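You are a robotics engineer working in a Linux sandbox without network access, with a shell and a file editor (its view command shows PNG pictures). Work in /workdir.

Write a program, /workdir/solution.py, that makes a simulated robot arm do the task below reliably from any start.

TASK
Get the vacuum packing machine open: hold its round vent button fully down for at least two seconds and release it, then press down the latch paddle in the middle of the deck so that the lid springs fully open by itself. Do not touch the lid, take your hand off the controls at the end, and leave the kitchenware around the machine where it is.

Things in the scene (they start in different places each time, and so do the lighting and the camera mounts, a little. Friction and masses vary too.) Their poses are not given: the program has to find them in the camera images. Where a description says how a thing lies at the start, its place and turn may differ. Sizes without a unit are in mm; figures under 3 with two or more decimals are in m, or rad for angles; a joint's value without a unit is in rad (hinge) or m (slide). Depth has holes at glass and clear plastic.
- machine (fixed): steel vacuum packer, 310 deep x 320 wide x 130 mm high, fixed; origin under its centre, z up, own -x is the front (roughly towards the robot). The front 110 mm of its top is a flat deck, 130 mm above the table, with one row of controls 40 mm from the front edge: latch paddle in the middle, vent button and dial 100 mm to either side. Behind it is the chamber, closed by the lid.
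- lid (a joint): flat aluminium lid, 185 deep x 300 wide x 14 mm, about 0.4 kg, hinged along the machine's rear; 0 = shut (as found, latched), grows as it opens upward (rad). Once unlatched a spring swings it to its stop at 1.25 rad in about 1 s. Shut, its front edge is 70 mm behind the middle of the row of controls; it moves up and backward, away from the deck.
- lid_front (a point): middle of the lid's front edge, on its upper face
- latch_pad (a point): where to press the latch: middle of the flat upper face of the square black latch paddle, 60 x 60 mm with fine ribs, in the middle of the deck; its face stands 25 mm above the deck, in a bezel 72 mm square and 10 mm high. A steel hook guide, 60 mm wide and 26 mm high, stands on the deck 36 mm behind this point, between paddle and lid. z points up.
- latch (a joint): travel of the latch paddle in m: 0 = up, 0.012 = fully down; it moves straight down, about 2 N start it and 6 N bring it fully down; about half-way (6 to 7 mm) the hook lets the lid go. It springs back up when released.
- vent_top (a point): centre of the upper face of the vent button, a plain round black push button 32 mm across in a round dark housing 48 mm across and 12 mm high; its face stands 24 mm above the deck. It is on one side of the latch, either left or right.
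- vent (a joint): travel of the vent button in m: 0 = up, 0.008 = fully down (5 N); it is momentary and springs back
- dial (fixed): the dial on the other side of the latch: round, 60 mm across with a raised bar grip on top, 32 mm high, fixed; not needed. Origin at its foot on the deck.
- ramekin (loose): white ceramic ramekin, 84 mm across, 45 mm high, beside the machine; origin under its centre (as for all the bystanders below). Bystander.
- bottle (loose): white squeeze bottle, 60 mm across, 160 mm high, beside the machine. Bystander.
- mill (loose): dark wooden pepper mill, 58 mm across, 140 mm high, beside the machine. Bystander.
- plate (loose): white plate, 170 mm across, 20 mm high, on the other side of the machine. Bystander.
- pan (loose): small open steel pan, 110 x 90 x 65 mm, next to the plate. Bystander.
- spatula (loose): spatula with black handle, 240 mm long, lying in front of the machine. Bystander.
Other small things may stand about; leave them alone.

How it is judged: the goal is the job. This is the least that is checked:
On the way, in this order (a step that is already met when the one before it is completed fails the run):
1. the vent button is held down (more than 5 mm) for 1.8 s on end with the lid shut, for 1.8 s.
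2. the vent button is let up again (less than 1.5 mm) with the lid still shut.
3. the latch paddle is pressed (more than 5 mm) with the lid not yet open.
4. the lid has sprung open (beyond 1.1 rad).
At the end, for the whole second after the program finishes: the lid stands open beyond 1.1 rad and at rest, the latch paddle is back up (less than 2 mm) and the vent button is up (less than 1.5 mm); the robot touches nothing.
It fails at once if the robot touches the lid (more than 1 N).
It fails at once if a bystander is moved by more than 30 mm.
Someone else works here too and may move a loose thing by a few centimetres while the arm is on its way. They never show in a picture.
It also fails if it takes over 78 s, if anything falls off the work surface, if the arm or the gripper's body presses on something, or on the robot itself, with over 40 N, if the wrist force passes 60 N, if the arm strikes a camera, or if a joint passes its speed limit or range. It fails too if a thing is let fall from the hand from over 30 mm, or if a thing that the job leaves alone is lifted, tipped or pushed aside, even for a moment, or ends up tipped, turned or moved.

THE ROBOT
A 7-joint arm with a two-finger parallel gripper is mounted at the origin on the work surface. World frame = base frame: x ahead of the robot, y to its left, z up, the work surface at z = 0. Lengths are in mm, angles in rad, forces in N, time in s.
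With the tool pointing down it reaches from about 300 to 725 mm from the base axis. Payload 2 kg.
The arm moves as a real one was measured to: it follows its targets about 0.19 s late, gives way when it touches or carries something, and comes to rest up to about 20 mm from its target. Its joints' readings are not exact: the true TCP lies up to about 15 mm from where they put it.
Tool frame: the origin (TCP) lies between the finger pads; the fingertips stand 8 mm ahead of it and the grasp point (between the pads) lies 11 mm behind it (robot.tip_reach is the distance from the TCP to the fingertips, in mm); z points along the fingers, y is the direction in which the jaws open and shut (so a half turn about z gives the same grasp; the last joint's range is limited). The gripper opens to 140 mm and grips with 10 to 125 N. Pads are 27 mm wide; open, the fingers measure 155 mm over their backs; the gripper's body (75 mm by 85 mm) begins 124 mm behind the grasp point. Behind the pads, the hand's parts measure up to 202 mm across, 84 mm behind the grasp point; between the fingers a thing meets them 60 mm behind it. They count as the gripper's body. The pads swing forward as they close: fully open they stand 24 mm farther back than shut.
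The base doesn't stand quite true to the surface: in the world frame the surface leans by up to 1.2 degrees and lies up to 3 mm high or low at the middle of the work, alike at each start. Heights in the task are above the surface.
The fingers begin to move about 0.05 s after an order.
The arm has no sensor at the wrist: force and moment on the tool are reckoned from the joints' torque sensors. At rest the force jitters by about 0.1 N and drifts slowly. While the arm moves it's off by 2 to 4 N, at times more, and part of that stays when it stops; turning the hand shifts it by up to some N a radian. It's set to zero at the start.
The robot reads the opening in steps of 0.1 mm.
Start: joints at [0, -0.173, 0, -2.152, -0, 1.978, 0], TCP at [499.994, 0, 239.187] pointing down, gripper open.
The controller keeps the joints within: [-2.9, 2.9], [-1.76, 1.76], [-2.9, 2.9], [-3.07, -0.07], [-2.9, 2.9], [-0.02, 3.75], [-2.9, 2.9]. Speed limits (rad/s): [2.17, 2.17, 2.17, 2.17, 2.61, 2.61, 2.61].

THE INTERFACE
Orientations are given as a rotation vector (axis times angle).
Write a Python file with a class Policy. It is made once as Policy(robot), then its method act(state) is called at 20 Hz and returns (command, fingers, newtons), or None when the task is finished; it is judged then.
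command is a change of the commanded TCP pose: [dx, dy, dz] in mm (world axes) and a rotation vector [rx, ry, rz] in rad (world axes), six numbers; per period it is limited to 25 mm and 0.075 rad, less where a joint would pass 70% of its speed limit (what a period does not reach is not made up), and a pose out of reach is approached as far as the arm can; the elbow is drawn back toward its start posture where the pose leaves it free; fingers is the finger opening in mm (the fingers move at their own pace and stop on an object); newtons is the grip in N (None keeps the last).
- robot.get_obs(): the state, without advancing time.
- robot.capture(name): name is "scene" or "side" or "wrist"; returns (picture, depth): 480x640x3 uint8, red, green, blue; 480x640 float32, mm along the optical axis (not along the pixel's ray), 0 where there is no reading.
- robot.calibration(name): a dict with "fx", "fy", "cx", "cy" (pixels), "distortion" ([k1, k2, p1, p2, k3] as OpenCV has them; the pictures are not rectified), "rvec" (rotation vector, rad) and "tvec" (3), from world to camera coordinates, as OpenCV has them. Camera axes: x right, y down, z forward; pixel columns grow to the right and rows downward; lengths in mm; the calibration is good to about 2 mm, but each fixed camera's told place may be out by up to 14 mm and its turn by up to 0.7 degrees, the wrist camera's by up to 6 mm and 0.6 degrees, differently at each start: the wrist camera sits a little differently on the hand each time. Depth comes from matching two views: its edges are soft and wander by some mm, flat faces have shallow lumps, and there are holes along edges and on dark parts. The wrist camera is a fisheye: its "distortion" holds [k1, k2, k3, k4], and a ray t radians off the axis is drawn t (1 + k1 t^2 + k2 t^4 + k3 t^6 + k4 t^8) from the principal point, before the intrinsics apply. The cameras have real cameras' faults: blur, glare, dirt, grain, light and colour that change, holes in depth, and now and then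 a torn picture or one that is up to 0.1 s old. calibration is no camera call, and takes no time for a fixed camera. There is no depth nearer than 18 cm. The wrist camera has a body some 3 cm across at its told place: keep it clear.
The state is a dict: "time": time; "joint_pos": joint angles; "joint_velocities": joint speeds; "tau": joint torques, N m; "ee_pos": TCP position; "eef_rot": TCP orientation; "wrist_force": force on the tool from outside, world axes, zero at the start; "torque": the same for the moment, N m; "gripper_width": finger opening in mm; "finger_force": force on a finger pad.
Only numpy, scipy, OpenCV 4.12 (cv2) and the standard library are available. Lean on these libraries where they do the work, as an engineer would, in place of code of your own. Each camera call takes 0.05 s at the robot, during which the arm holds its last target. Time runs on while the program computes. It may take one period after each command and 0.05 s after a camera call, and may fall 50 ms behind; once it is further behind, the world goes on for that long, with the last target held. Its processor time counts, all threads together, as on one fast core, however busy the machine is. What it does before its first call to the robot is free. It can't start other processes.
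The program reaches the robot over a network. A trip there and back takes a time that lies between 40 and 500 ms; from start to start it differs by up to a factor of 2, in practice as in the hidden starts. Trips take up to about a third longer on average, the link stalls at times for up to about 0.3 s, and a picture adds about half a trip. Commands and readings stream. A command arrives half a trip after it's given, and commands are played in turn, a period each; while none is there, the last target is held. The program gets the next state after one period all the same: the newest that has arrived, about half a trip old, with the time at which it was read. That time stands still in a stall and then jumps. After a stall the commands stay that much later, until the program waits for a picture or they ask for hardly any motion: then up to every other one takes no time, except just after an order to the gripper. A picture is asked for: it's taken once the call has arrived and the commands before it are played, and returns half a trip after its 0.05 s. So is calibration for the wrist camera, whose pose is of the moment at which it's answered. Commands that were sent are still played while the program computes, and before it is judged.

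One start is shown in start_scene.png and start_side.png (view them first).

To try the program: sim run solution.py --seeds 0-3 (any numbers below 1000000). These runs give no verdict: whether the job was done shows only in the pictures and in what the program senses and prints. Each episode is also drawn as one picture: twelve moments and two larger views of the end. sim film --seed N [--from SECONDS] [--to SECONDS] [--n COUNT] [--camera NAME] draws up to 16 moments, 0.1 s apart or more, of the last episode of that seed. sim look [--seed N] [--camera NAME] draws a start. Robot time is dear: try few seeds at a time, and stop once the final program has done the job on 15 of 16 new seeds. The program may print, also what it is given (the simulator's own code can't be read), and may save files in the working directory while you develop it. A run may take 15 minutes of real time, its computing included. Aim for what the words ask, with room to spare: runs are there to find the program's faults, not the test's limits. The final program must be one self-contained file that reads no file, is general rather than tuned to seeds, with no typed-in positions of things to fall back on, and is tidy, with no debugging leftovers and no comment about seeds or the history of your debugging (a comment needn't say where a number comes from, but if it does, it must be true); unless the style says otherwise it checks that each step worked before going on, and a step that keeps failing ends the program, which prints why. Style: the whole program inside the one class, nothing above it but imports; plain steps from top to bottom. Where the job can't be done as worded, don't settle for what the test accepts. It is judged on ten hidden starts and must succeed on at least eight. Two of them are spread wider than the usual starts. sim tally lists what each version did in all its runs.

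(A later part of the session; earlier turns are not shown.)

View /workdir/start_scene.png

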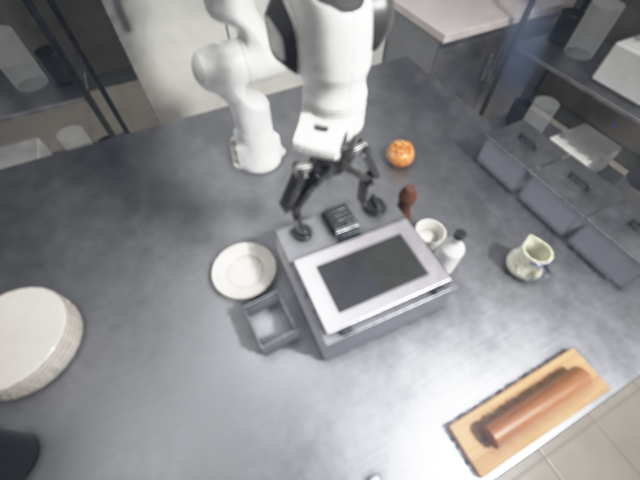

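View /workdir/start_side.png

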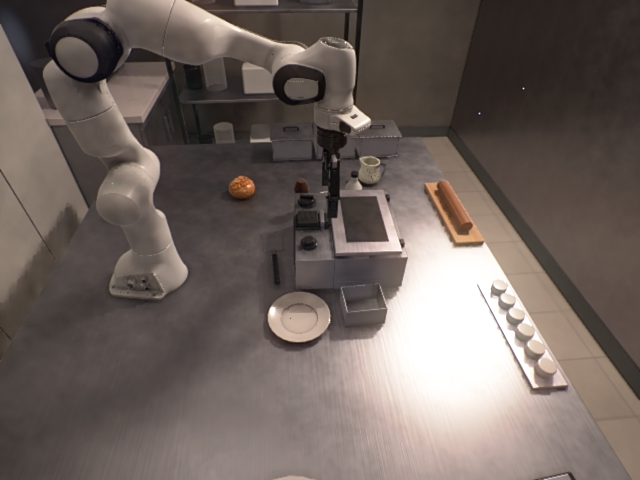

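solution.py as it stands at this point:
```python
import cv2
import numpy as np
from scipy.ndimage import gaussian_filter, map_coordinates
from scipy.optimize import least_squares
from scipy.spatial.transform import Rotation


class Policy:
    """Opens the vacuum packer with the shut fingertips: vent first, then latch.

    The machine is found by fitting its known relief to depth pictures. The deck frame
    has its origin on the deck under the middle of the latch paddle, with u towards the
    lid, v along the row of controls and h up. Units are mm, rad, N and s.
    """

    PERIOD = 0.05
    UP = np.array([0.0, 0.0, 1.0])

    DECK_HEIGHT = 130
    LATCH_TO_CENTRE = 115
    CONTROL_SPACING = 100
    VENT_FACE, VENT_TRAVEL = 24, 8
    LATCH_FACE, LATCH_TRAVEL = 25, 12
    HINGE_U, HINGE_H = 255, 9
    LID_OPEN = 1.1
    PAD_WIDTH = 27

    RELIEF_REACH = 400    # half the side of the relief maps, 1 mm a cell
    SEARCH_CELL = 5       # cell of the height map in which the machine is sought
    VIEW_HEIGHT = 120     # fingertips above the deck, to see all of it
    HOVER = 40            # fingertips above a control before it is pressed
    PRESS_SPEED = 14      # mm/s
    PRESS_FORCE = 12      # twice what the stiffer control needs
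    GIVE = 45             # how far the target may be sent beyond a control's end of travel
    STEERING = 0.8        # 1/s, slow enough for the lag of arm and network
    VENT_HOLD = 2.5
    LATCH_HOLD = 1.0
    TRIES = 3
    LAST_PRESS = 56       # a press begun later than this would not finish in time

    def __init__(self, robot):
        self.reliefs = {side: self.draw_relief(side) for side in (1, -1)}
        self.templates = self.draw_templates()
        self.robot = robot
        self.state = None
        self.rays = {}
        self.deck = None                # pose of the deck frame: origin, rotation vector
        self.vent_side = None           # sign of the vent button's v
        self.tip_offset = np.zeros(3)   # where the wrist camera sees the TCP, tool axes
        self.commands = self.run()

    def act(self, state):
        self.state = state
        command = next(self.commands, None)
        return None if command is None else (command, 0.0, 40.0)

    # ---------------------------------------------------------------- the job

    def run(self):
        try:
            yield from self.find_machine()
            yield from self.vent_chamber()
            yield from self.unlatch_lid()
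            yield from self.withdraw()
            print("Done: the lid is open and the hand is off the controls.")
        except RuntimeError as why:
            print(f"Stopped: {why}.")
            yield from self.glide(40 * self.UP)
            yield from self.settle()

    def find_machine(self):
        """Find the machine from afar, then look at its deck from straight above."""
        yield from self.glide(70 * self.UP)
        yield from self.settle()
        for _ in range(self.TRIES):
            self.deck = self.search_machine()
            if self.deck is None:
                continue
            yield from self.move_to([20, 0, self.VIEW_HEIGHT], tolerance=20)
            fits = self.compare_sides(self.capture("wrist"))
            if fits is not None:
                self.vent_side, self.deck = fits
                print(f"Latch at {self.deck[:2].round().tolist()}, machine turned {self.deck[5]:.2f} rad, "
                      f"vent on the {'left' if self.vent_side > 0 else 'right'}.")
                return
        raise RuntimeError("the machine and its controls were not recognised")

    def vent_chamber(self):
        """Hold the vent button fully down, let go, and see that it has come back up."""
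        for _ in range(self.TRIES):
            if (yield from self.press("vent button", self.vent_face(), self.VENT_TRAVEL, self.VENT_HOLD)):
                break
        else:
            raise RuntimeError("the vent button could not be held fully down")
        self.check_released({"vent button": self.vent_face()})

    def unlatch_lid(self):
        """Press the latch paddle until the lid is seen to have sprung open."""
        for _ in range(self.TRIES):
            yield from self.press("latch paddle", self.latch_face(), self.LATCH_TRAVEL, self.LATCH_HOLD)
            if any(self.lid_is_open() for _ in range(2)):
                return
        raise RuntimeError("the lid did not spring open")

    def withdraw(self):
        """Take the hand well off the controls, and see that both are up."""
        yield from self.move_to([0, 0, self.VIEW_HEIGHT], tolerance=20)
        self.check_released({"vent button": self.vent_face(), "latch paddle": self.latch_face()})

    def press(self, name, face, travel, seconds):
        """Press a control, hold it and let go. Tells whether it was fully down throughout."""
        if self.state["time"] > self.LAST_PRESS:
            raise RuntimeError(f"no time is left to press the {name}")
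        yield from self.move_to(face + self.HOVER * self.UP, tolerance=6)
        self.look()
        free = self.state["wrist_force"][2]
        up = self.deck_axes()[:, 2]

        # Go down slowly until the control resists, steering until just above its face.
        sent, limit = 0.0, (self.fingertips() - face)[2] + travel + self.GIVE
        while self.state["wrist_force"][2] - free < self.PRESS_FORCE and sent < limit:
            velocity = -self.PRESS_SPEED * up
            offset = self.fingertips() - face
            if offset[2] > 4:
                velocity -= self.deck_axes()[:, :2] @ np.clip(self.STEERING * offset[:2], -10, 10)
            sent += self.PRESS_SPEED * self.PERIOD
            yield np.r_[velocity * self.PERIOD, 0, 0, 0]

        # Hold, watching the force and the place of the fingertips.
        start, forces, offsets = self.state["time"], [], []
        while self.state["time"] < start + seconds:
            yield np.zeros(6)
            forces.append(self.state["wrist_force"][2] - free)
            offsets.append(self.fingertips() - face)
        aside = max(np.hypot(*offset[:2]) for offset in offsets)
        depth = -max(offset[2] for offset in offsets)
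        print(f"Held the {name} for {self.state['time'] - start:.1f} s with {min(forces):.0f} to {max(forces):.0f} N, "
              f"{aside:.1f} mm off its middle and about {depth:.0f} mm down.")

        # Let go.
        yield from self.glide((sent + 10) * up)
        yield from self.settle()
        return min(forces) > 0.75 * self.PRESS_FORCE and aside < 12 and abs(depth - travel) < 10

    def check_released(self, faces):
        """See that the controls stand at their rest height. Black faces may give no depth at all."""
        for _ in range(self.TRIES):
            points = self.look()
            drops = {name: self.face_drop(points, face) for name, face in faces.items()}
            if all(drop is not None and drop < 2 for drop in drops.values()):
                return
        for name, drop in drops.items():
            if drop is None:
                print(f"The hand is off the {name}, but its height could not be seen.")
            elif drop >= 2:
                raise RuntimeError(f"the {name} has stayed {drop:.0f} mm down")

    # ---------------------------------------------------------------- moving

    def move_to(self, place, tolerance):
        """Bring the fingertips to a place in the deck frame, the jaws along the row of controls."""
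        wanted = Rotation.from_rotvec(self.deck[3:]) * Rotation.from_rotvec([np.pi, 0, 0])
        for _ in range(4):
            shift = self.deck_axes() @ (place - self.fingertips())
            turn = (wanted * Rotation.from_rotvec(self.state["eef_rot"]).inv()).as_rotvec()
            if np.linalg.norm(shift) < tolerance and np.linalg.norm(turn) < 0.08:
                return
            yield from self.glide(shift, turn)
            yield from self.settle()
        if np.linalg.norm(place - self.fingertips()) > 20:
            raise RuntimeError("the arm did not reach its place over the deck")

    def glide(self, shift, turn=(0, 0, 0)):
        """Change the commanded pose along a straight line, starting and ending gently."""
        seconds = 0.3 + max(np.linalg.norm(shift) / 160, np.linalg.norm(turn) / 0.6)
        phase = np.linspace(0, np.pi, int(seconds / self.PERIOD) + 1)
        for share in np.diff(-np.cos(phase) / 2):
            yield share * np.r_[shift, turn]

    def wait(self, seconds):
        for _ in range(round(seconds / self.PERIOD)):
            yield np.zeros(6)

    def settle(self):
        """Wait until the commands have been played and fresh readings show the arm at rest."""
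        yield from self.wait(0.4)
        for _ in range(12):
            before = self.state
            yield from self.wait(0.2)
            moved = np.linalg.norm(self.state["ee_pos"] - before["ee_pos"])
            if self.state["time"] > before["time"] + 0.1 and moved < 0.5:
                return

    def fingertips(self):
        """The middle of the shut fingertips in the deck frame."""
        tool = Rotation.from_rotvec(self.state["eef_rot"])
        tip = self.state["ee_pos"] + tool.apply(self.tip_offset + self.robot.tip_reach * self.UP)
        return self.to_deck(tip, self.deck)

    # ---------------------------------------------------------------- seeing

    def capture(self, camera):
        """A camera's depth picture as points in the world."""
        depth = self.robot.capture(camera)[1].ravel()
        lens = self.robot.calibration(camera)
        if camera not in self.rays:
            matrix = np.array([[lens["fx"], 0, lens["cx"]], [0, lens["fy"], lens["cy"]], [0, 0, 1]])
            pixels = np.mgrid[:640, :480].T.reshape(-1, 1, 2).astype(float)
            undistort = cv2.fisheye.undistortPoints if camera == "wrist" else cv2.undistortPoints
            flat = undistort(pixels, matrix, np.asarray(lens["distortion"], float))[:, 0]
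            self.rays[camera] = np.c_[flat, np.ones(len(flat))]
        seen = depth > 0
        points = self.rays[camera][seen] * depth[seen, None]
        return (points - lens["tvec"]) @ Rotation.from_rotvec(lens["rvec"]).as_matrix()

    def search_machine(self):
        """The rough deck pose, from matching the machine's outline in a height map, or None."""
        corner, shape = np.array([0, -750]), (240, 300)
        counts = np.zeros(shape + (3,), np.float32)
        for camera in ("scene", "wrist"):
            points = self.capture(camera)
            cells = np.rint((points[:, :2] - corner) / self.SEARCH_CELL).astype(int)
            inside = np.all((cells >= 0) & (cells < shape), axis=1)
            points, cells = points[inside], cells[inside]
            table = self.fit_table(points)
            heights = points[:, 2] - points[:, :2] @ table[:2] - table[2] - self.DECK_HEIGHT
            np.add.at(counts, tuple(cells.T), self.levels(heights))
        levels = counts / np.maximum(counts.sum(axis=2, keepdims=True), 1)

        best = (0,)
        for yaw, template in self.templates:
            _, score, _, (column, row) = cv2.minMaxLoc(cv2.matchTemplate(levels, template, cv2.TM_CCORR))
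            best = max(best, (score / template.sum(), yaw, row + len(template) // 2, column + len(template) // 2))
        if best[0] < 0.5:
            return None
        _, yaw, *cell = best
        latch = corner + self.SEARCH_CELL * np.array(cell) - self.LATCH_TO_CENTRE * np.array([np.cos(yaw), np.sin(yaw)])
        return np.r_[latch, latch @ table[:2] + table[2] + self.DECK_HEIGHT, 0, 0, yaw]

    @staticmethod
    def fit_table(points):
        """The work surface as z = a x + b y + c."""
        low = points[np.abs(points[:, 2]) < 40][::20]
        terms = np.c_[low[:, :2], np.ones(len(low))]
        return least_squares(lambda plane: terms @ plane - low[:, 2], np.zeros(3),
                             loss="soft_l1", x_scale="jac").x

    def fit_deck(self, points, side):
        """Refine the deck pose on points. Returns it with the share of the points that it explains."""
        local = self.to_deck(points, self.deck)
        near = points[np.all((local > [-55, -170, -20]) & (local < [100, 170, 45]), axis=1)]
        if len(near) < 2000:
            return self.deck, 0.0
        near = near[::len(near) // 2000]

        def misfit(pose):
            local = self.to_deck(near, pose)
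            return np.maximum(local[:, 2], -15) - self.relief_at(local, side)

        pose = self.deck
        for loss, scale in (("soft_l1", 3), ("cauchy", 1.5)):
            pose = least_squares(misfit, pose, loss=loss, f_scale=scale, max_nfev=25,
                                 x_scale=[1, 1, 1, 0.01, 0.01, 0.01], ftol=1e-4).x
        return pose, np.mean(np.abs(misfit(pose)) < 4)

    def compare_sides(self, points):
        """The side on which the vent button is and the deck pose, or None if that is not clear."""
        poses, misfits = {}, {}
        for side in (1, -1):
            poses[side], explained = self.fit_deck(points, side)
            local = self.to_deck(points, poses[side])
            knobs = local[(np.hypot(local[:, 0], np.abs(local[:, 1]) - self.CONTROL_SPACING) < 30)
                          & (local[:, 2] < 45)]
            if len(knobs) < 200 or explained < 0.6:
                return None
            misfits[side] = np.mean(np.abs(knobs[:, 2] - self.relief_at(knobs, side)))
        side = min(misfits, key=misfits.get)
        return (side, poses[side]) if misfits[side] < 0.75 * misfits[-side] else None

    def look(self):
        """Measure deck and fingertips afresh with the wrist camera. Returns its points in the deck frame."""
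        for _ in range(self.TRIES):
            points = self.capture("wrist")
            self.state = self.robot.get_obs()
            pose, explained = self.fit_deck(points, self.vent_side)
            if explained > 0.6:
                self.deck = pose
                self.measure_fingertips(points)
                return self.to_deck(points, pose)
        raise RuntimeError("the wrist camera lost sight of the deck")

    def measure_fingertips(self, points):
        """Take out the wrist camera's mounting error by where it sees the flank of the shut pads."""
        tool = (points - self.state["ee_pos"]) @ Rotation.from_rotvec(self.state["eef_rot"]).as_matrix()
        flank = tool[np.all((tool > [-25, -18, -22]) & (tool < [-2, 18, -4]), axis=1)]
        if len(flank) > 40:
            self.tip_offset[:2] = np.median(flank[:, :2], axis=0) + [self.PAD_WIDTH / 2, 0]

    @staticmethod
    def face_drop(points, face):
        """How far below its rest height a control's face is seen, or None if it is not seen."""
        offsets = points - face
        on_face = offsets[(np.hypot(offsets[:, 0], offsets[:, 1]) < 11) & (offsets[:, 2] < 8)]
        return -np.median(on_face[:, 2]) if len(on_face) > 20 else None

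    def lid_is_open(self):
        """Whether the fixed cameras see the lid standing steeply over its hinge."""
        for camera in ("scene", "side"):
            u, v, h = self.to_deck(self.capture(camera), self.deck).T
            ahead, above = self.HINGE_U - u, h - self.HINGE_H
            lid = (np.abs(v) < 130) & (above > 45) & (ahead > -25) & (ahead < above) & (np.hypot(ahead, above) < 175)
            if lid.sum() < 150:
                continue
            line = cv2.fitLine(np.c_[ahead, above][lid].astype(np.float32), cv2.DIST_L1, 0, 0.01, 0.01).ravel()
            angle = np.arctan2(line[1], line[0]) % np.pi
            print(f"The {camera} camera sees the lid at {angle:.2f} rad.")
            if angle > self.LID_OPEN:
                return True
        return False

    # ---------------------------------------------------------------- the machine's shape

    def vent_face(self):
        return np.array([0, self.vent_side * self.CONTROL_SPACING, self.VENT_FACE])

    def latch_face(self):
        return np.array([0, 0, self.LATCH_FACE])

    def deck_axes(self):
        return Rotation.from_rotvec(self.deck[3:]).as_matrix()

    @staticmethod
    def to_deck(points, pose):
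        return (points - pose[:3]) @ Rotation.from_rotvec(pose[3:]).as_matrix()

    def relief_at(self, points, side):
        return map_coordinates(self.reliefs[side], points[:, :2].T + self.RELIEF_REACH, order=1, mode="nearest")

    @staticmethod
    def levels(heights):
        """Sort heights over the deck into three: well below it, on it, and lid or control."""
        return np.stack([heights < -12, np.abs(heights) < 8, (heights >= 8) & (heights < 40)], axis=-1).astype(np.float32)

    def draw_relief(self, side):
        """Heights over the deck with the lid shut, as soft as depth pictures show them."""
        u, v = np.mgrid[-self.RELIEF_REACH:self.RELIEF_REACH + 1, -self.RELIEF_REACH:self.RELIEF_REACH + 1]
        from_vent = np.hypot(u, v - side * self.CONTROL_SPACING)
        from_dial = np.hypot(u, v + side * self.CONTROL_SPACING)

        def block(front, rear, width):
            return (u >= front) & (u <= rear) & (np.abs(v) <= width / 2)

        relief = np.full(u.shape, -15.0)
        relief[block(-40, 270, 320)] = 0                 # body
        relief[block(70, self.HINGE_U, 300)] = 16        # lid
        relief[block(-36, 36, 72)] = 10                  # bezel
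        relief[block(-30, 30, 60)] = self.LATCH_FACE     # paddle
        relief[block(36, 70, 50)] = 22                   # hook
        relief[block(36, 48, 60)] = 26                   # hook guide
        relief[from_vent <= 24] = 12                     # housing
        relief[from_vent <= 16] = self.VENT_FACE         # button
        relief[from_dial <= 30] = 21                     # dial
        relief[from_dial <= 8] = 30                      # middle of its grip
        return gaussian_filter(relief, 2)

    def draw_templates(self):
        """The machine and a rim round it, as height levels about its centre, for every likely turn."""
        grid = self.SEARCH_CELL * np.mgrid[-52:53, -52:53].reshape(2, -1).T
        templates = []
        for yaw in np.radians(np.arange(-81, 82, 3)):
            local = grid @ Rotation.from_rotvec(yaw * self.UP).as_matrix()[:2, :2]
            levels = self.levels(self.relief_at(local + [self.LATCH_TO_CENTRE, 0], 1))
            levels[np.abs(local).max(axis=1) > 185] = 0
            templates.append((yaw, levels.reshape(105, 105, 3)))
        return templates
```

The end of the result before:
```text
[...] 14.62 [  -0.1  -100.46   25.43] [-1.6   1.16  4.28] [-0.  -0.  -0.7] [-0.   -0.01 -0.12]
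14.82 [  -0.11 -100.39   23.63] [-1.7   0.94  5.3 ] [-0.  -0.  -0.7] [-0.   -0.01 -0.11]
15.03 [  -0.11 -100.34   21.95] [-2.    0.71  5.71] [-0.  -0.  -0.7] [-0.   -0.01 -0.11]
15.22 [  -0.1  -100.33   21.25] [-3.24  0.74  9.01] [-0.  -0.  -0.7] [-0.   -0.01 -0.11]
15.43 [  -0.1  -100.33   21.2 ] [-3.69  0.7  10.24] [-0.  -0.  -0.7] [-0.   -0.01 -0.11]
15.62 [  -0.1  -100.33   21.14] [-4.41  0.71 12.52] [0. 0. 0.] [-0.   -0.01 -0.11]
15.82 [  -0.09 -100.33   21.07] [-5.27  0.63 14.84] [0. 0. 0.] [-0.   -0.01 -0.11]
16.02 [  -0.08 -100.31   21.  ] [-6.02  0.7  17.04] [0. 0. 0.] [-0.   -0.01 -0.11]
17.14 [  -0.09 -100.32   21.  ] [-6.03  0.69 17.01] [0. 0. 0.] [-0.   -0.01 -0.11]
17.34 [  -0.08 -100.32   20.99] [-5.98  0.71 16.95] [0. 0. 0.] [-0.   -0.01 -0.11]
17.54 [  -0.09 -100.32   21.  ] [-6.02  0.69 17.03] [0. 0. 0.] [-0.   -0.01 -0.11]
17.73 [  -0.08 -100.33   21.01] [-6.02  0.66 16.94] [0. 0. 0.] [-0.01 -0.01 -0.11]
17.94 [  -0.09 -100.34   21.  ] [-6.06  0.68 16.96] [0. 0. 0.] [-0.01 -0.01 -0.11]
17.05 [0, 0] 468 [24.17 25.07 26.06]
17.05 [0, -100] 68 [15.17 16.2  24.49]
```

```bash
cd /workdir; python3 - <<'E'
s=open('solution.py').read()
def rep(a,b):
    global s
    assert s.count(a)==1,a
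    s=s.replace(a,b)
rep('''        print(f"Held the {name} for {self.state['time'] - start:.1f} s with {min(forces):.0f} to {max(forces):.0f} N, "
              f"{aside:.1f} mm off its middle and about {depth:.0f} mm down.")
''','''        print(f"Held the {name} for {self.state['time'] - start:.1f} s with {min(forces):.0f} to {max(forces):.0f} N, "
              f"fingertips reckoned {aside:.1f} mm off its middle and {depth:.0f} mm down.")

        # Ample force on the middle of the face means fully down. The depth carries the wrist
        # camera's mounting error, so it serves only to rule out the deck and the dial.
        held = min(forces) > 0.75 * self.PRESS_FORCE and aside < 12 and abs(depth - travel) < 10
''')
rep('''        return min(forces) > 0.75 * self.PRESS_FORCE and aside < 12 and abs(depth - travel) < 10
''','''        return held
''')
rep('''        self.commands = self.run()

    def act(self, state):
''','''        self.commands = self.run()

    def act(self, state):
        """Play the job one command at a time, the fingers shut throughout."""
''')
open('solution.py','w').write(s)
E
sed -n 1,175p solution.py; sim run solution.py --seeds 2000-2007
```

```text
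import cv2
import numpy as np
from scipy.ndimage import gaussian_filter, map_coordinates
from scipy.optimize import least_squares
from scipy.spatial.transform import Rotation


class Policy:
    """Opens the vacuum packer with the shut fingertips: vent first, then latch.

    The machine is found by fitting its known relief to depth pictures. The deck frame
    has its origin on the deck under the middle of the latch paddle, with u towards the
    lid, v along the row of controls and h up. Units are mm, rad, N and s.
    """

    PERIOD = 0.05
    UP = np.array([0.0, 0.0, 1.0])

    DECK_HEIGHT = 130
    LATCH_TO_CENTRE = 115
    CONTROL_SPACING = 100
    VENT_FACE, VENT_TRAVEL = 24, 8
    LATCH_FACE, LATCH_TRAVEL = 25, 12
    HINGE_U, HINGE_H = 255, 9
    LID_OPEN = 1.1
    PAD_WIDTH = 27

    RELIEF_REACH = 400    # half the side of the relief maps, 1 mm a cell
    SEARCH_CELL = 5       # cell of the height map in which the machine is sought
    VIEW_HEIGHT = 120     # fingertips above the deck, to see all of it
    HOVER = 40            # fingertips above a control before it is pressed
    PRESS_SPEED = 14      # mm/s
    PRESS_FORCE = 12      # twice what the stiffer control needs
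    GIVE = 45             # how far the target may be sent beyond a control's end of travel
    STEERING = 0.8        # 1/s, slow enough for the lag of arm and network
    VENT_HOLD = 2.5
    LATCH_HOLD = 1.0
    TRIES = 3
    LAST_PRESS = 56       # a press begun later than this would not finish in time

    def __init__(self, robot):
        self.reliefs = {side: self.draw_relief(side) for side in (1, -1)}
        self.templates = self.draw_templates()
        self.robot = robot
        self.state = None
        self.rays = {}
        self.deck = None                # pose of the deck frame: origin, rotation vector
        self.vent_side = None           # sign of the vent button's v
        self.tip_offset = np.zeros(3)   # where the wrist camera sees the TCP, tool axes
        self.commands = self.run()

    def act(self, state):
        """Play the job one command at a time, the fingers shut throughout."""
        self.state = state
        command = next(self.commands, None)
        return None if command is None else (command, 0.0, 40.0)

    # ---------------------------------------------------------------- the job

    def run(self):
        try:
            yield from self.find_machine()
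            yield from self.vent_chamber()
            yield from self.unlatch_lid()
            yield from self.withdraw()
            print("Done: the lid is open and the hand is off the controls.")
        except RuntimeError as why:
            print(f"Stopped: {why}.")
            yield from self.glide(40 * self.UP)
            yield from self.settle()

    def find_machine(self):
        """Find the machine from afar, then look at its deck from straight above."""
        yield from self.glide(70 * self.UP)
        yield from self.settle()
        for _ in range(self.TRIES):
            self.deck = self.search_machine()
            if self.deck is None:
                continue
            yield from self.move_to([20, 0, self.VIEW_HEIGHT], tolerance=20)
            fits = self.compare_sides(self.capture("wrist"))
            if fits is not None:
                self.vent_side, self.deck = fits
                print(f"Latch at {self.deck[:2].round().tolist()}, machine turned {self.deck[5]:.2f} rad, "
                      f"vent on the {'left' if self.vent_side > 0 else 'right'}.")
                return
        raise RuntimeError("the machine and its controls were not recognised")

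    def vent_chamber(self):
        """Hold the vent button fully down, let go, and see that it has come back up."""
        for _ in range(self.TRIES):
            if (yield from self.press("vent button", self.vent_face(), self.VENT_TRAVEL, self.VENT_HOLD)):
                break
        else:
            raise RuntimeError("the vent button could not be held fully down")
        self.check_released({"vent button": self.vent_face()})

    def unlatch_lid(self):
        """Press the latch paddle until the lid is seen to have sprung open."""
        for _ in range(self.TRIES):
            yield from self.press("latch paddle", self.latch_face(), self.LATCH_TRAVEL, self.LATCH_HOLD)
            if any(self.lid_is_open() for _ in range(2)):
                return
        raise RuntimeError("the lid did not spring open")

    def withdraw(self):
        """Take the hand well off the controls, and see that both are up."""
        yield from self.move_to([0, 0, self.VIEW_HEIGHT], tolerance=20)
        self.check_released({"vent button": self.vent_face(), "latch paddle": self.latch_face()})

    def press(self, name, face, travel, seconds):
        """Press a control, hold it and let go. Tells whether it was fully down throughout."""
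        if self.state["time"] > self.LAST_PRESS:
            raise RuntimeError(f"no time is left to press the {name}")
        yield from self.move_to(face + self.HOVER * self.UP, tolerance=6)
        self.look()
        free = self.state["wrist_force"][2]
        up = self.deck_axes()[:, 2]

        # Go down slowly until the control resists, steering until just above its face.
        sent, limit = 0.0, (self.fingertips() - face)[2] + travel + self.GIVE
        while self.state["wrist_force"][2] - free < self.PRESS_FORCE and sent < limit:
            velocity = -self.PRESS_SPEED * up
            offset = self.fingertips() - face
            if offset[2] > 4:
                velocity -= self.deck_axes()[:, :2] @ np.clip(self.STEERING * offset[:2], -10, 10)
            sent += self.PRESS_SPEED * self.PERIOD
            yield np.r_[velocity * self.PERIOD, 0, 0, 0]

        # Hold, watching the force and the place of the fingertips.
        start, forces, offsets = self.state["time"], [], []
        while self.state["time"] < start + seconds:
            yield np.zeros(6)
            forces.append(self.state["wrist_force"][2] - free)
            offsets.append(self.fingertips() - face)
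        aside = max(np.hypot(*offset[:2]) for offset in offsets)
        depth = -max(offset[2] for offset in offsets)
        print(f"Held the {name} for {self.state['time'] - start:.1f} s with {min(forces):.0f} to {max(forces):.0f} N, "
              f"fingertips reckoned {aside:.1f} mm off its middle and {depth:.0f} mm down.")

        # Ample force on the middle of the face means fully down. The depth carries the wrist
        # camera's mounting error, so it serves only to rule out the deck and the dial.
        held = min(forces) > 0.75 * self.PRESS_FORCE and aside < 12 and abs(depth - travel) < 10

        # Let go.
        yield from self.glide((sent + 10) * up)
        yield from self.settle()
        return held

    def check_released(self, faces):
        """See that the controls stand at their rest height. Black faces may give no depth at all."""
        for _ in range(self.TRIES):
            points = self.look()
            drops = {name: self.face_drop(points, face) for name, face in faces.items()}
            if all(drop is not None and drop < 2 for drop in drops.values()):
                return
        for name, drop in drops.items():
            if drop is None:
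                print(f"The hand is off the {name}, but its height could not be seen.")
            elif drop >= 2:
                raise RuntimeError(f"the {name} has stayed {drop:.0f} mm down")

    # ---------------------------------------------------------------- moving

    def move_to(self, place, tolerance):
        """Bring the fingertips to a place in the deck frame, the jaws along the row of controls."""
        wanted = Rotation.from_rotvec(self.deck[3:]) * Rotation.from_rotvec([np.pi, 0, 0])
        for _ in range(4):
            shift = self.deck_axes() @ (place - self.fingertips())
            turn = (wanted * Rotation.from_rotvec(self.state["eef_rot"]).inv()).as_rotvec()
            if np.linalg.norm(shift) < tolerance and np.linalg.norm(turn) < 0.08:
                return
            yield from self.glide(shift, turn)
            yield from self.settle()
        if np.linalg.norm(place - self.fingertips()) > 20:
seed 2000: ran (36.48 s, 0.42 s of it while the program computed)
  peaks (forces smoothed over 0.04 s; joint_speed as a share of its limit): {'wrist_N': 17.3, 'joint_speed': 0.15}
  printed:
    Latch at [488.0, 38.0], machine turned 0.03 rad, vent on the left.
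    Held the vent button for 2.5 s with 13 to 17 N, fingertips reckoned 1.0 mm off its middle and 10 mm down.
    Held the latch paddle for 1.0 s with 13 to 18 N, fingertips reckoned 0.6 mm off its middle and 13 mm down.
    The scene camera sees the lid at 1.22 rad.
    Done: the lid is open and the hand is off the controls.
seed 2001: ran (36.39 s, 0.37 s of it while the program computed)
  peaks (forces smoothed over 0.04 s; joint_speed as a share of its limit): {'wrist_N': 18.67, 'joint_speed': 0.37}
  printed:
    Latch at [491.0, -138.0], machine turned 0.43 rad, vent on the right.
    Held the vent button for 2.5 s with 13 to 19 N, fingertips reckoned 1.1 mm off its middle and 9 mm down.
    Held the latch paddle for 1.0 s with 13 to 17 N, fingertips reckoned 0.9 mm off its middle and 13 mm down.
    The scene camera sees the lid at 1.23 rad.
    Done: the lid is open and the hand is off the controls.
seed 2002: ran (38.36 s, 0.51 s of it while the program computed)
  peaks (forces smoothed over 0.04 s; joint_speed as a share of its limit): {'wrist_N': 16.66, 'joint_speed': 0.34}
  printed:
    Latch at [481.0, 159.0], machine turned -0.50 rad, vent on the right.
    Held the vent button for 2.6 s with 13 to 18 N, fingertips reckoned 1.2 mm off its middle and 8 mm down.
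    Held the latch paddle for 1.0 s with 13 to 17 N, fingertips reckoned 3.0 mm off its middle and 12 mm down.
    The scene camera sees the lid at 1.27 rad.
    Done: the lid is open and the hand is off the controls.
seed 2003: ran (35.25 s, 0.4 s of it while the program computed)
  peaks (forces smoothed over 0.04 s; joint_speed as a share of its limit): {'wrist_N': 19.55, 'joint_speed': 0.16}
  printed:
    Latch at [487.0, 21.0], machine turned 0.19 rad, vent on the left.
    Held the vent button for 2.6 s with 13 to 18 N, fingertips reckoned 1.7 mm off its middle and 4 mm down.
    Held the latch paddle for 1.0 s with 13 to 19 N, fingertips reckoned 0.5 mm off its middle and 7 mm down.
    The scene camera sees the lid at 1.25 rad.
    Done: the lid is open and the hand is off the controls.
seed 2004: ran (37.29 s, 0.59 s of it while the program computed)
  peaks (forces smoothed over 0.04 s; joint_speed as a share of its limit): {'wrist_N': 18.36, 'joint_speed': 0.16}
  printed:
    Latch at [414.0, -132.0], machine turned -0.03 rad, vent on the right.
    Held the vent button for 2.5 s with 13 to 18 N, fingertips reckoned 0.4 mm off its middle and 4 mm down.
    Held the latch paddle for 1.0 s with 13 to 18 N, fingertips reckoned 1.9 mm off its middle and 8 mm down.
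    The scene camera sees the lid at 1.22 rad.
    Done: the lid is open and the hand is off the controls.
seed 2005: ran (36.61 s, 0.53 s of it while the program computed)
  peaks (forces smoothed over 0.04 s; joint_speed as a share of its limit): {'wrist_N': 19.08, 'joint_speed': 0.16}
  printed:
    Latch at [470.0, 75.0], machine turned 0.16 rad, vent on the left.
    Held the vent button for 2.5 s with 13 to 17 N, fingertips reckoned 1.3 mm off its middle and 8 mm down.
    Held the latch paddle for 1.0 s with 13 to 18 N, fingertips reckoned 0.9 mm off its middle and 11 mm down.
    The scene camera sees the lid at 1.23 rad.
    Done: the lid is open and the hand is off the controls.
seed 2006: ran (35.11 s, 0.53 s of it while the program computed)
  peaks (forces smoothed over 0.04 s; joint_speed as a share of its limit): {'wrist_N': 16.79, 'joint_speed': 0.18}
  printed:
    Latch at [459.0, -44.0], machine turned -0.41 rad, vent on the left.
    Held the vent button for 2.5 s with 13 to 17 N, fingertips reckoned 0.6 mm off its middle and 10 mm down.
    Held the latch paddle for 1.1 s with 13 to 17 N, fingertips reckoned 0.1 mm off its middle and 13 mm down.
    The scene camera sees the lid at 1.24 rad.
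    Done: the lid is open and the hand is off the controls.
seed 2007: ran (33.67 s, 0.62 s of it while the program computed)
  peaks (forces smoothed over 0.04 s; joint_speed as a share of its limit): {'wrist_N': 18.36, 'joint_speed': 0.15}
  printed:
    Latch at [487.0, -94.0], machine turned -0.16 rad, vent on the left.
    Held the vent button for 2.5 s with 13 to 16 N, fingertips reckoned 0.6 mm off its middle and 6 mm down.
    Held the latch paddle for 1.0 s with 13 to 19 N, fingertips reckoned 1.3 mm off its middle and 10 mm down.
    The scene camera sees the lid at 1.24 rad.
    Done: the lid is open and the hand is off the controls.
seed 2000 drawn, picture: /workdir/pics/film_21_2000.png
seed 2001 drawn, picture: /workdir/pics/film_21_2001.png
seed 2002 drawn, picture: /workdir/pics/film_21_2002.png
seed 2003 drawn, picture: /workdir/pics/film_21_2003.png
seed 2004 drawn, picture: /workdir/pics/film_21_2004.png
seed 2005 drawn, picture: /workdir/pics/film_21_2005.png
seed 2006 drawn, picture: /workdir/pics/film_21_2006.png
seed 2007 drawn, picture: /workdir/pics/film_21_2007.png
8 run
```

```bash
cd /workdir; sim run solution.py --seeds 2008-2015; sim tally; python3 - <<'E'
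import cv2,glob,numpy as np
t=[]
for s in range(2000,2016):
    im=cv2.imread(glob.glob(f'pics/film_*_{s}.png')[0])
    a=np.vstack([im[:225,:300],im[450:675,900:]])
    b=im[675:,700:1130].copy(); cv2.putText(b,str(s),(5,440),0,.8,(0,255,255),2)
    t.append(np.hstack([a,b]))
for k in (0,1): cv2.imwrite(f'pics/sum{k}.png',np.vstack([np.hstack(t[8*k+i:8*k+i+2]) for i in range(0,8,2)]))
E
```

View /workdir/pics/sum0.png

View /workdir/pics/sum1.png

```text
seed 2008: ran (36.28 s, 0.45 s of it while the program computed)
  peaks (forces smoothed over 0.04 s; joint_speed as a share of its limit): {'wrist_N': 18.78, 'joint_speed': 0.31}
  printed:
    Latch at [528.0, 65.0], machine turned -0.35 rad, vent on the right.
    Held the vent button for 2.5 s with 13 to 16 N, fingertips reckoned 0.9 mm off its middle and 11 mm down.
    Held the latch paddle for 1.0 s with 13 to 18 N, fingertips reckoned 2.9 mm off its middle and 15 mm down.
    The scene camera sees the lid at 1.25 rad.
    Done: the lid is open and the hand is off the controls.
seed 2009: ran (35.54 s, 0.53 s of it while the program computed)
  peaks (forces smoothed over 0.04 s; joint_speed as a share of its limit): {'wrist_N': 19.19, 'joint_speed': 0.25}
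  printed:
    Latch at [473.0, -37.0], machine turned 0.26 rad, vent on the right.
    Held the vent button for 2.5 s with 13 to 18 N, fingertips reckoned 0.6 mm off its middle and 8 mm down.
    Held the latch paddle for 1.0 s with 13 to 17 N, fingertips reckoned 1.2 mm off its middle and 12 mm down.
    The scene camera sees the lid at 1.24 rad.
    Done: the lid is open and the hand is off the controls.
seed 2010: ran (35.79 s, 0.46 s of it while the program computed)
  peaks (forces smoothed over 0.04 s; joint_speed as a share of its limit): {'wrist_N': 18.47, 'joint_speed': 0.15}
  printed:
    Latch at [467.0, 108.0], machine turned 0.02 rad, vent on the left.
    Held the vent button for 2.5 s with 13 to 17 N, fingertips reckoned 1.2 mm off its middle and 8 mm down.
    Held the latch paddle for 1.1 s with 13 to 18 N, fingertips reckoned 0.4 mm off its middle and 12 mm down.
    The scene camera sees the lid at 1.23 rad.
    Done: the lid is open and the hand is off the controls.
seed 2011: ran (36.71 s, 0.55 s of it while the program computed)
  peaks (forces smoothed over 0.04 s; joint_speed as a share of its limit): {'wrist_N': 16.45, 'joint_speed': 0.16}
  printed:
    Latch at [481.0, -160.0], machine turned -0.16 rad, vent on the left.
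    Held the vent button for 2.5 s with 13 to 17 N, fingertips reckoned 0.5 mm off its middle and 7 mm down.
    Held the latch paddle for 1.0 s with 13 to 17 N, fingertips reckoned 1.9 mm off its middle and 11 mm down.
    The scene camera sees the lid at 1.23 rad.
    Done: the lid is open and the hand is off the controls.
seed 2012: ran (38.7 s, 0.65 s of it while the program computed)
  peaks (forces smoothed over 0.04 s; joint_speed as a share of its limit): {'wrist_N': 16.8, 'joint_speed': 0.15}
  printed:
    Latch at [432.0, -119.0], machine turned -0.41 rad, vent on the right.
    Held the vent button for 2.5 s with 13 to 17 N, fingertips reckoned 0.9 mm off its middle and 13 mm down.
    Held the latch paddle for 1.0 s with 12 to 17 N, fingertips reckoned 4.8 mm off its middle and 18 mm down.
    The scene camera sees the lid at 1.23 rad.
    Done: the lid is open and the hand is off the controls.
seed 2013: ran (38.94 s, 0.53 s of it while the program computed)
  peaks (forces smoothed over 0.04 s; joint_speed as a share of its limit): {'wrist_N': 17.45, 'joint_speed': 0.38}
  printed:
    Latch at [479.0, -138.0], machine turned 0.62 rad, vent on the right.
    Held the vent button for 2.6 s with 13 to 18 N, fingertips reckoned 0.5 mm off its middle and 7 mm down.
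    Held the latch paddle for 1.0 s with 13 to 18 N, fingertips reckoned 1.0 mm off its middle and 11 mm down.
    The scene camera sees the lid at 1.23 rad.
    Done: the lid is open and the hand is off the controls.
seed 2014: ran (39.77 s, 0.48 s of it while the program computed)
  peaks (forces smoothed over 0.04 s; joint_speed as a share of its limit): {'wrist_N': 19.24, 'joint_speed': 0.15}
  printed:
    Latch at [498.0, 123.0], machine turned 0.40 rad, vent on the left.
    Held the vent button for 2.5 s with 13 to 18 N, fingertips reckoned 0.8 mm off its middle and 2 mm down.
    Held the latch paddle for 1.0 s with 13 to 18 N, fingertips reckoned 0.8 mm off its middle and 6 mm down.
    The scene camera sees the lid at 1.24 rad.
    Done: the lid is open and the hand is off the controls.
seed 2015: ran (39.67 s, 0.5 s of it while the program computed)
  peaks (forces smoothed over 0.04 s; joint_speed as a share of its limit): {'wrist_N': 17.98, 'joint_speed': 0.24}
  printed:
    Latch at [446.0, -244.0], machine turned 0.23 rad, vent on the left.
    Held the vent button for 2.5 s with 12 to 18 N, fingertips reckoned 1.4 mm off its middle and 10 mm down.
    Held the latch paddle for 1.0 s with 13 to 18 N, fingertips reckoned 1.0 mm off its middle and 14 mm down.
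    The scene camera sees the lid at 1.22 rad.
    Done: the lid is open and the hand is off the controls.
seed 2008 drawn, picture: /workdir/pics/film_29_2008.png
seed 2009 drawn, picture: /workdir/pics/film_29_2009.png
seed 2010 drawn, picture: /workdir/pics/film_29_2010.png
seed 2011 drawn, picture: /workdir/pics/film_29_2011.png
seed 2012 drawn, picture: /workdir/pics/film_29_2012.png
seed 2013 drawn, picture: /workdir/pics/film_29_2013.png
seed 2014 drawn, picture: /workdir/pics/film_29_2014.png
seed 2015 drawn, picture: /workdir/pics/film_29_2015.png
8 run
version 1, probe1.py: 4 runs, on seeds 0-3; peak wrist force 1 N, highest fall 0 mm, largest shift of a thing to be left alone 0 mm
version 2, dev.py: 2 runs, on seeds 0-1; peak wrist force 18 N, highest fall 0 mm, largest shift of a thing to be left alone 0 mm
version 3, solution.py: 6 runs, on seeds 100-105; peak wrist force 20 N, highest fall 0 mm, largest shift of a thing to be left alone 0 mm
version 4, dev.py: 1 runs, on seeds 102; peak wrist force 18 N, highest fall 0 mm, largest shift of a thing to be left alone 0 mm
version 5, solution.py as it stands: 16 runs, on seeds 2000-2015; peak wrist force 20 N, highest fall 0 mm, largest shift of a thing to be left alone 0 mm
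```

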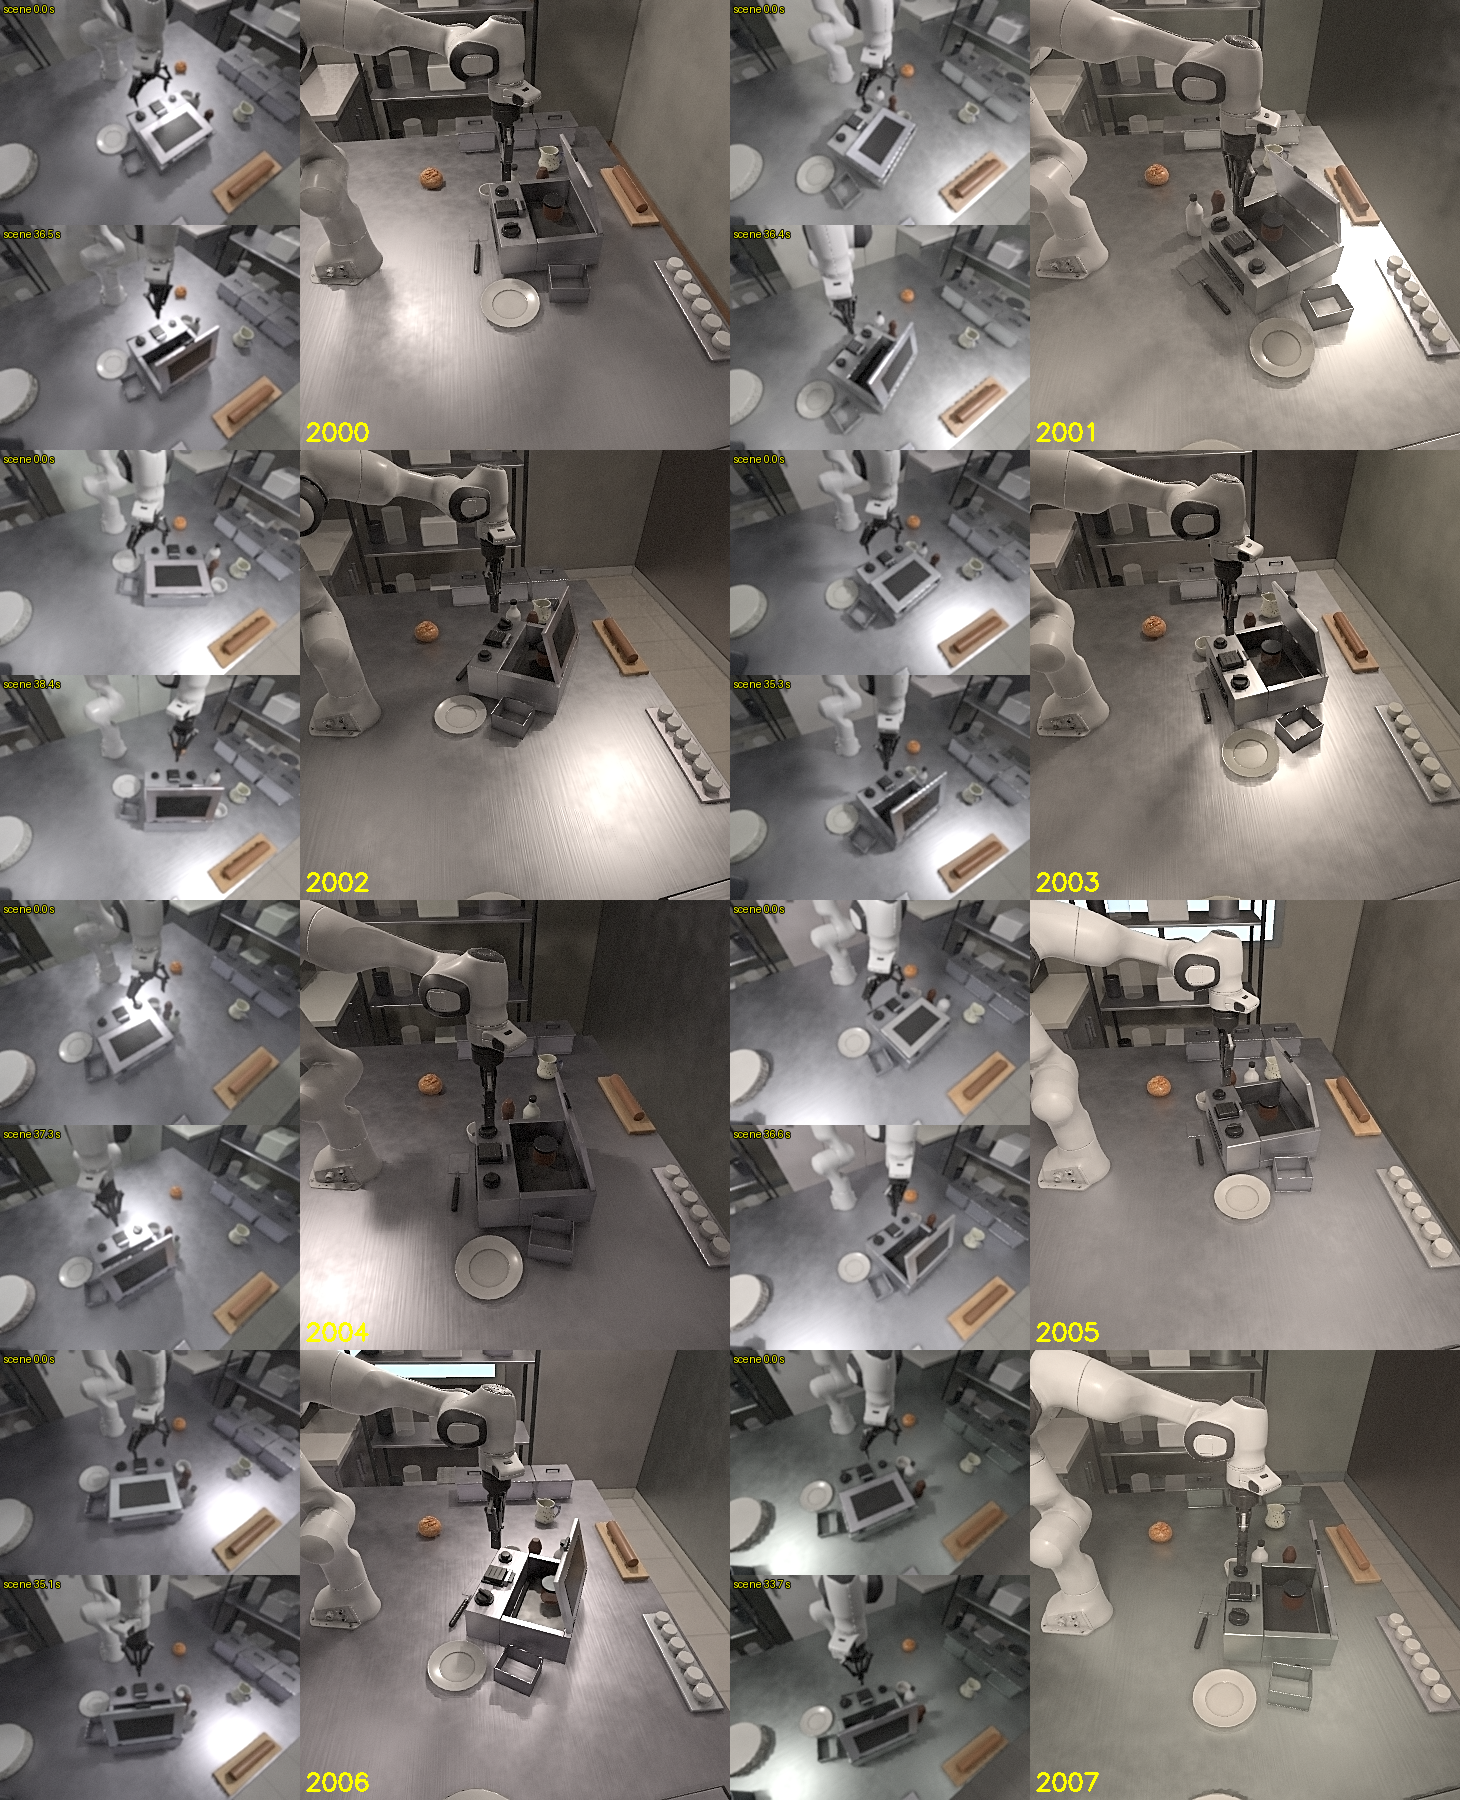

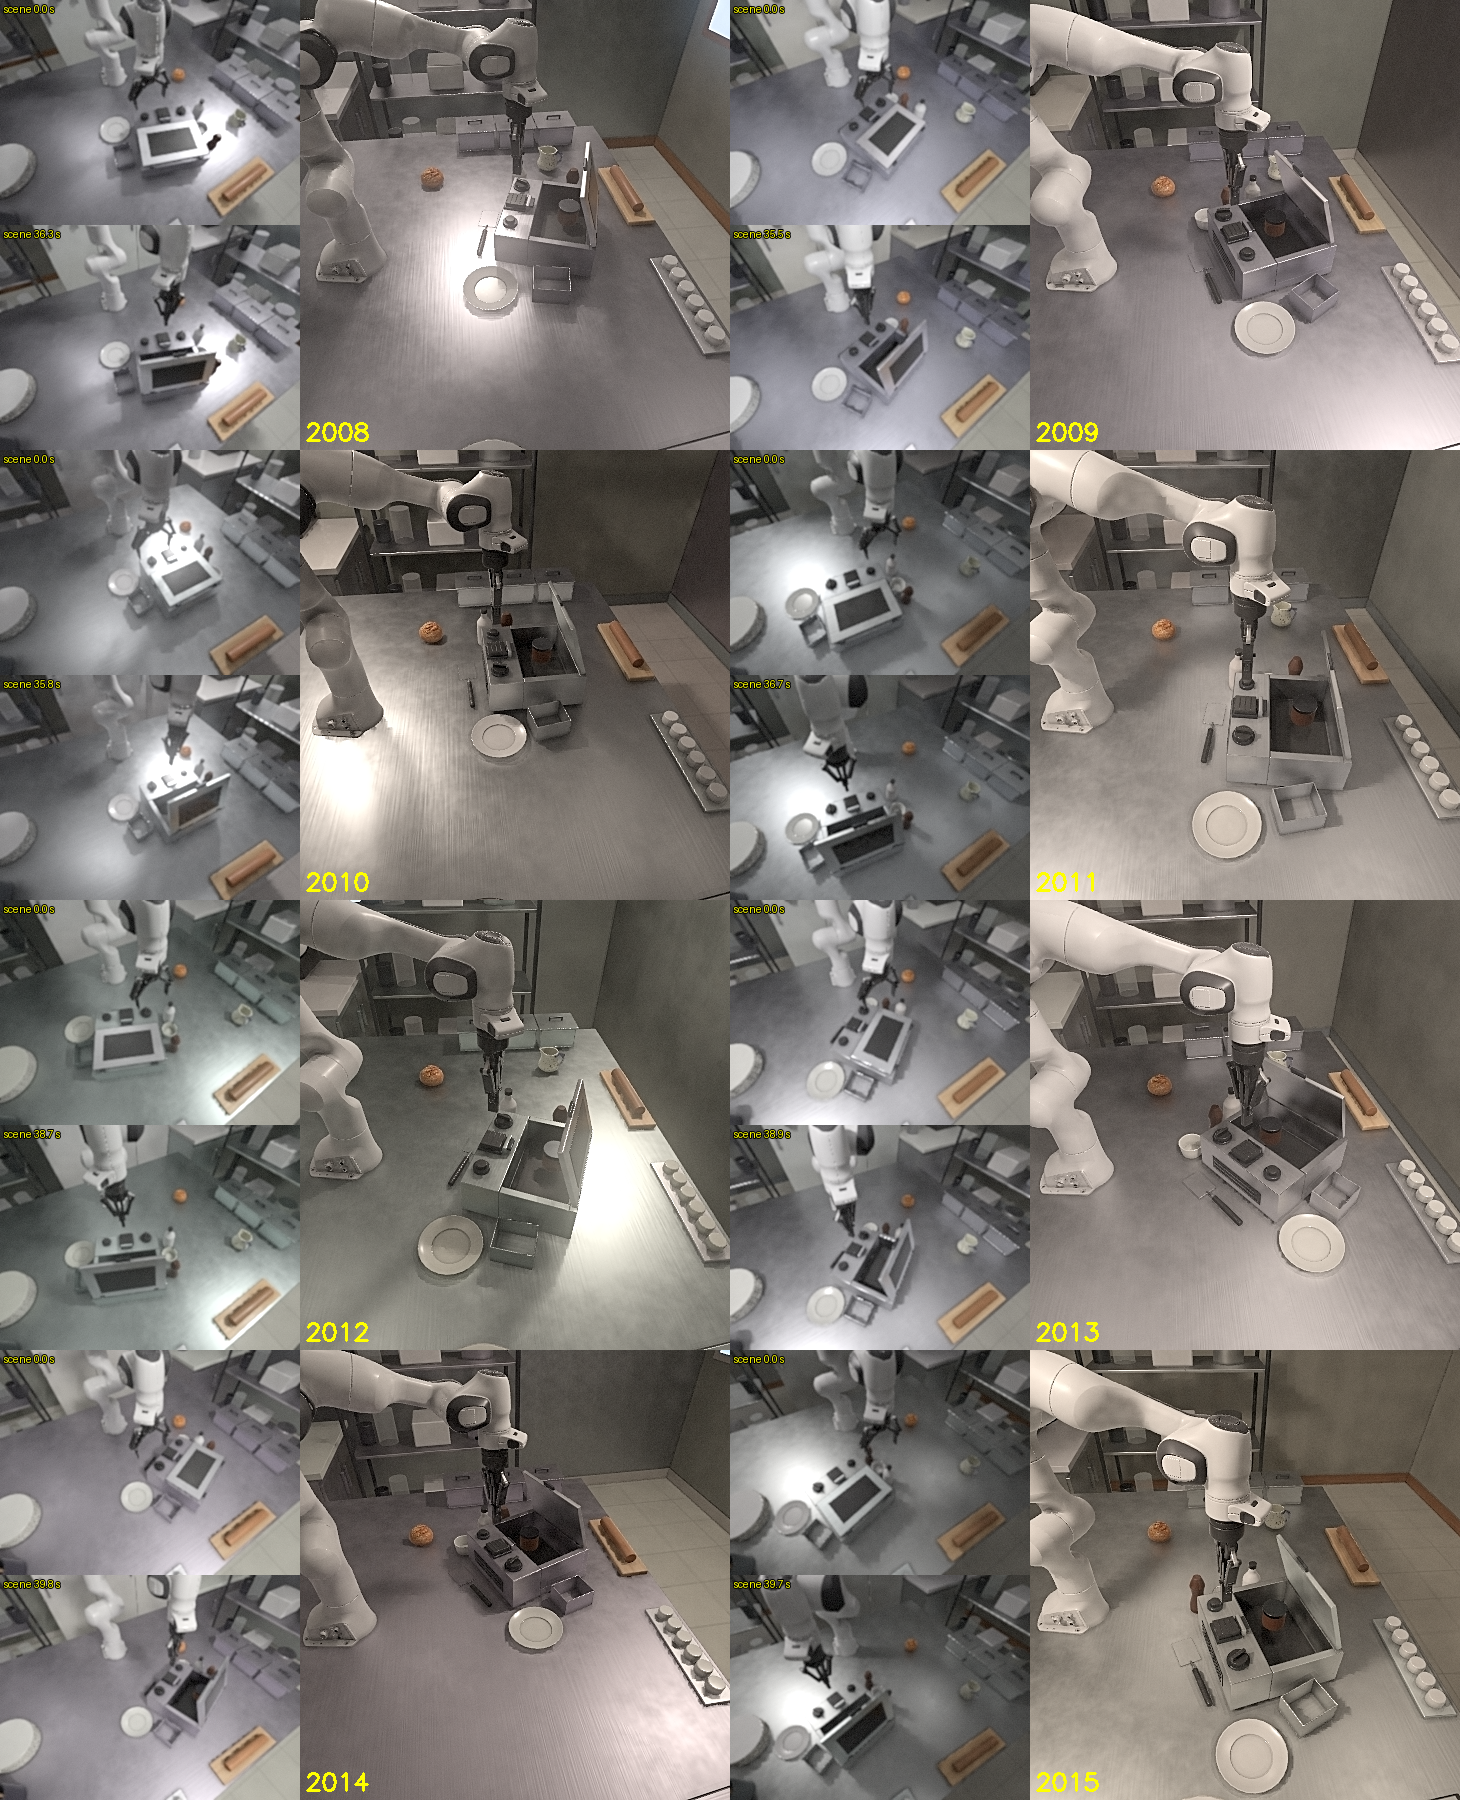

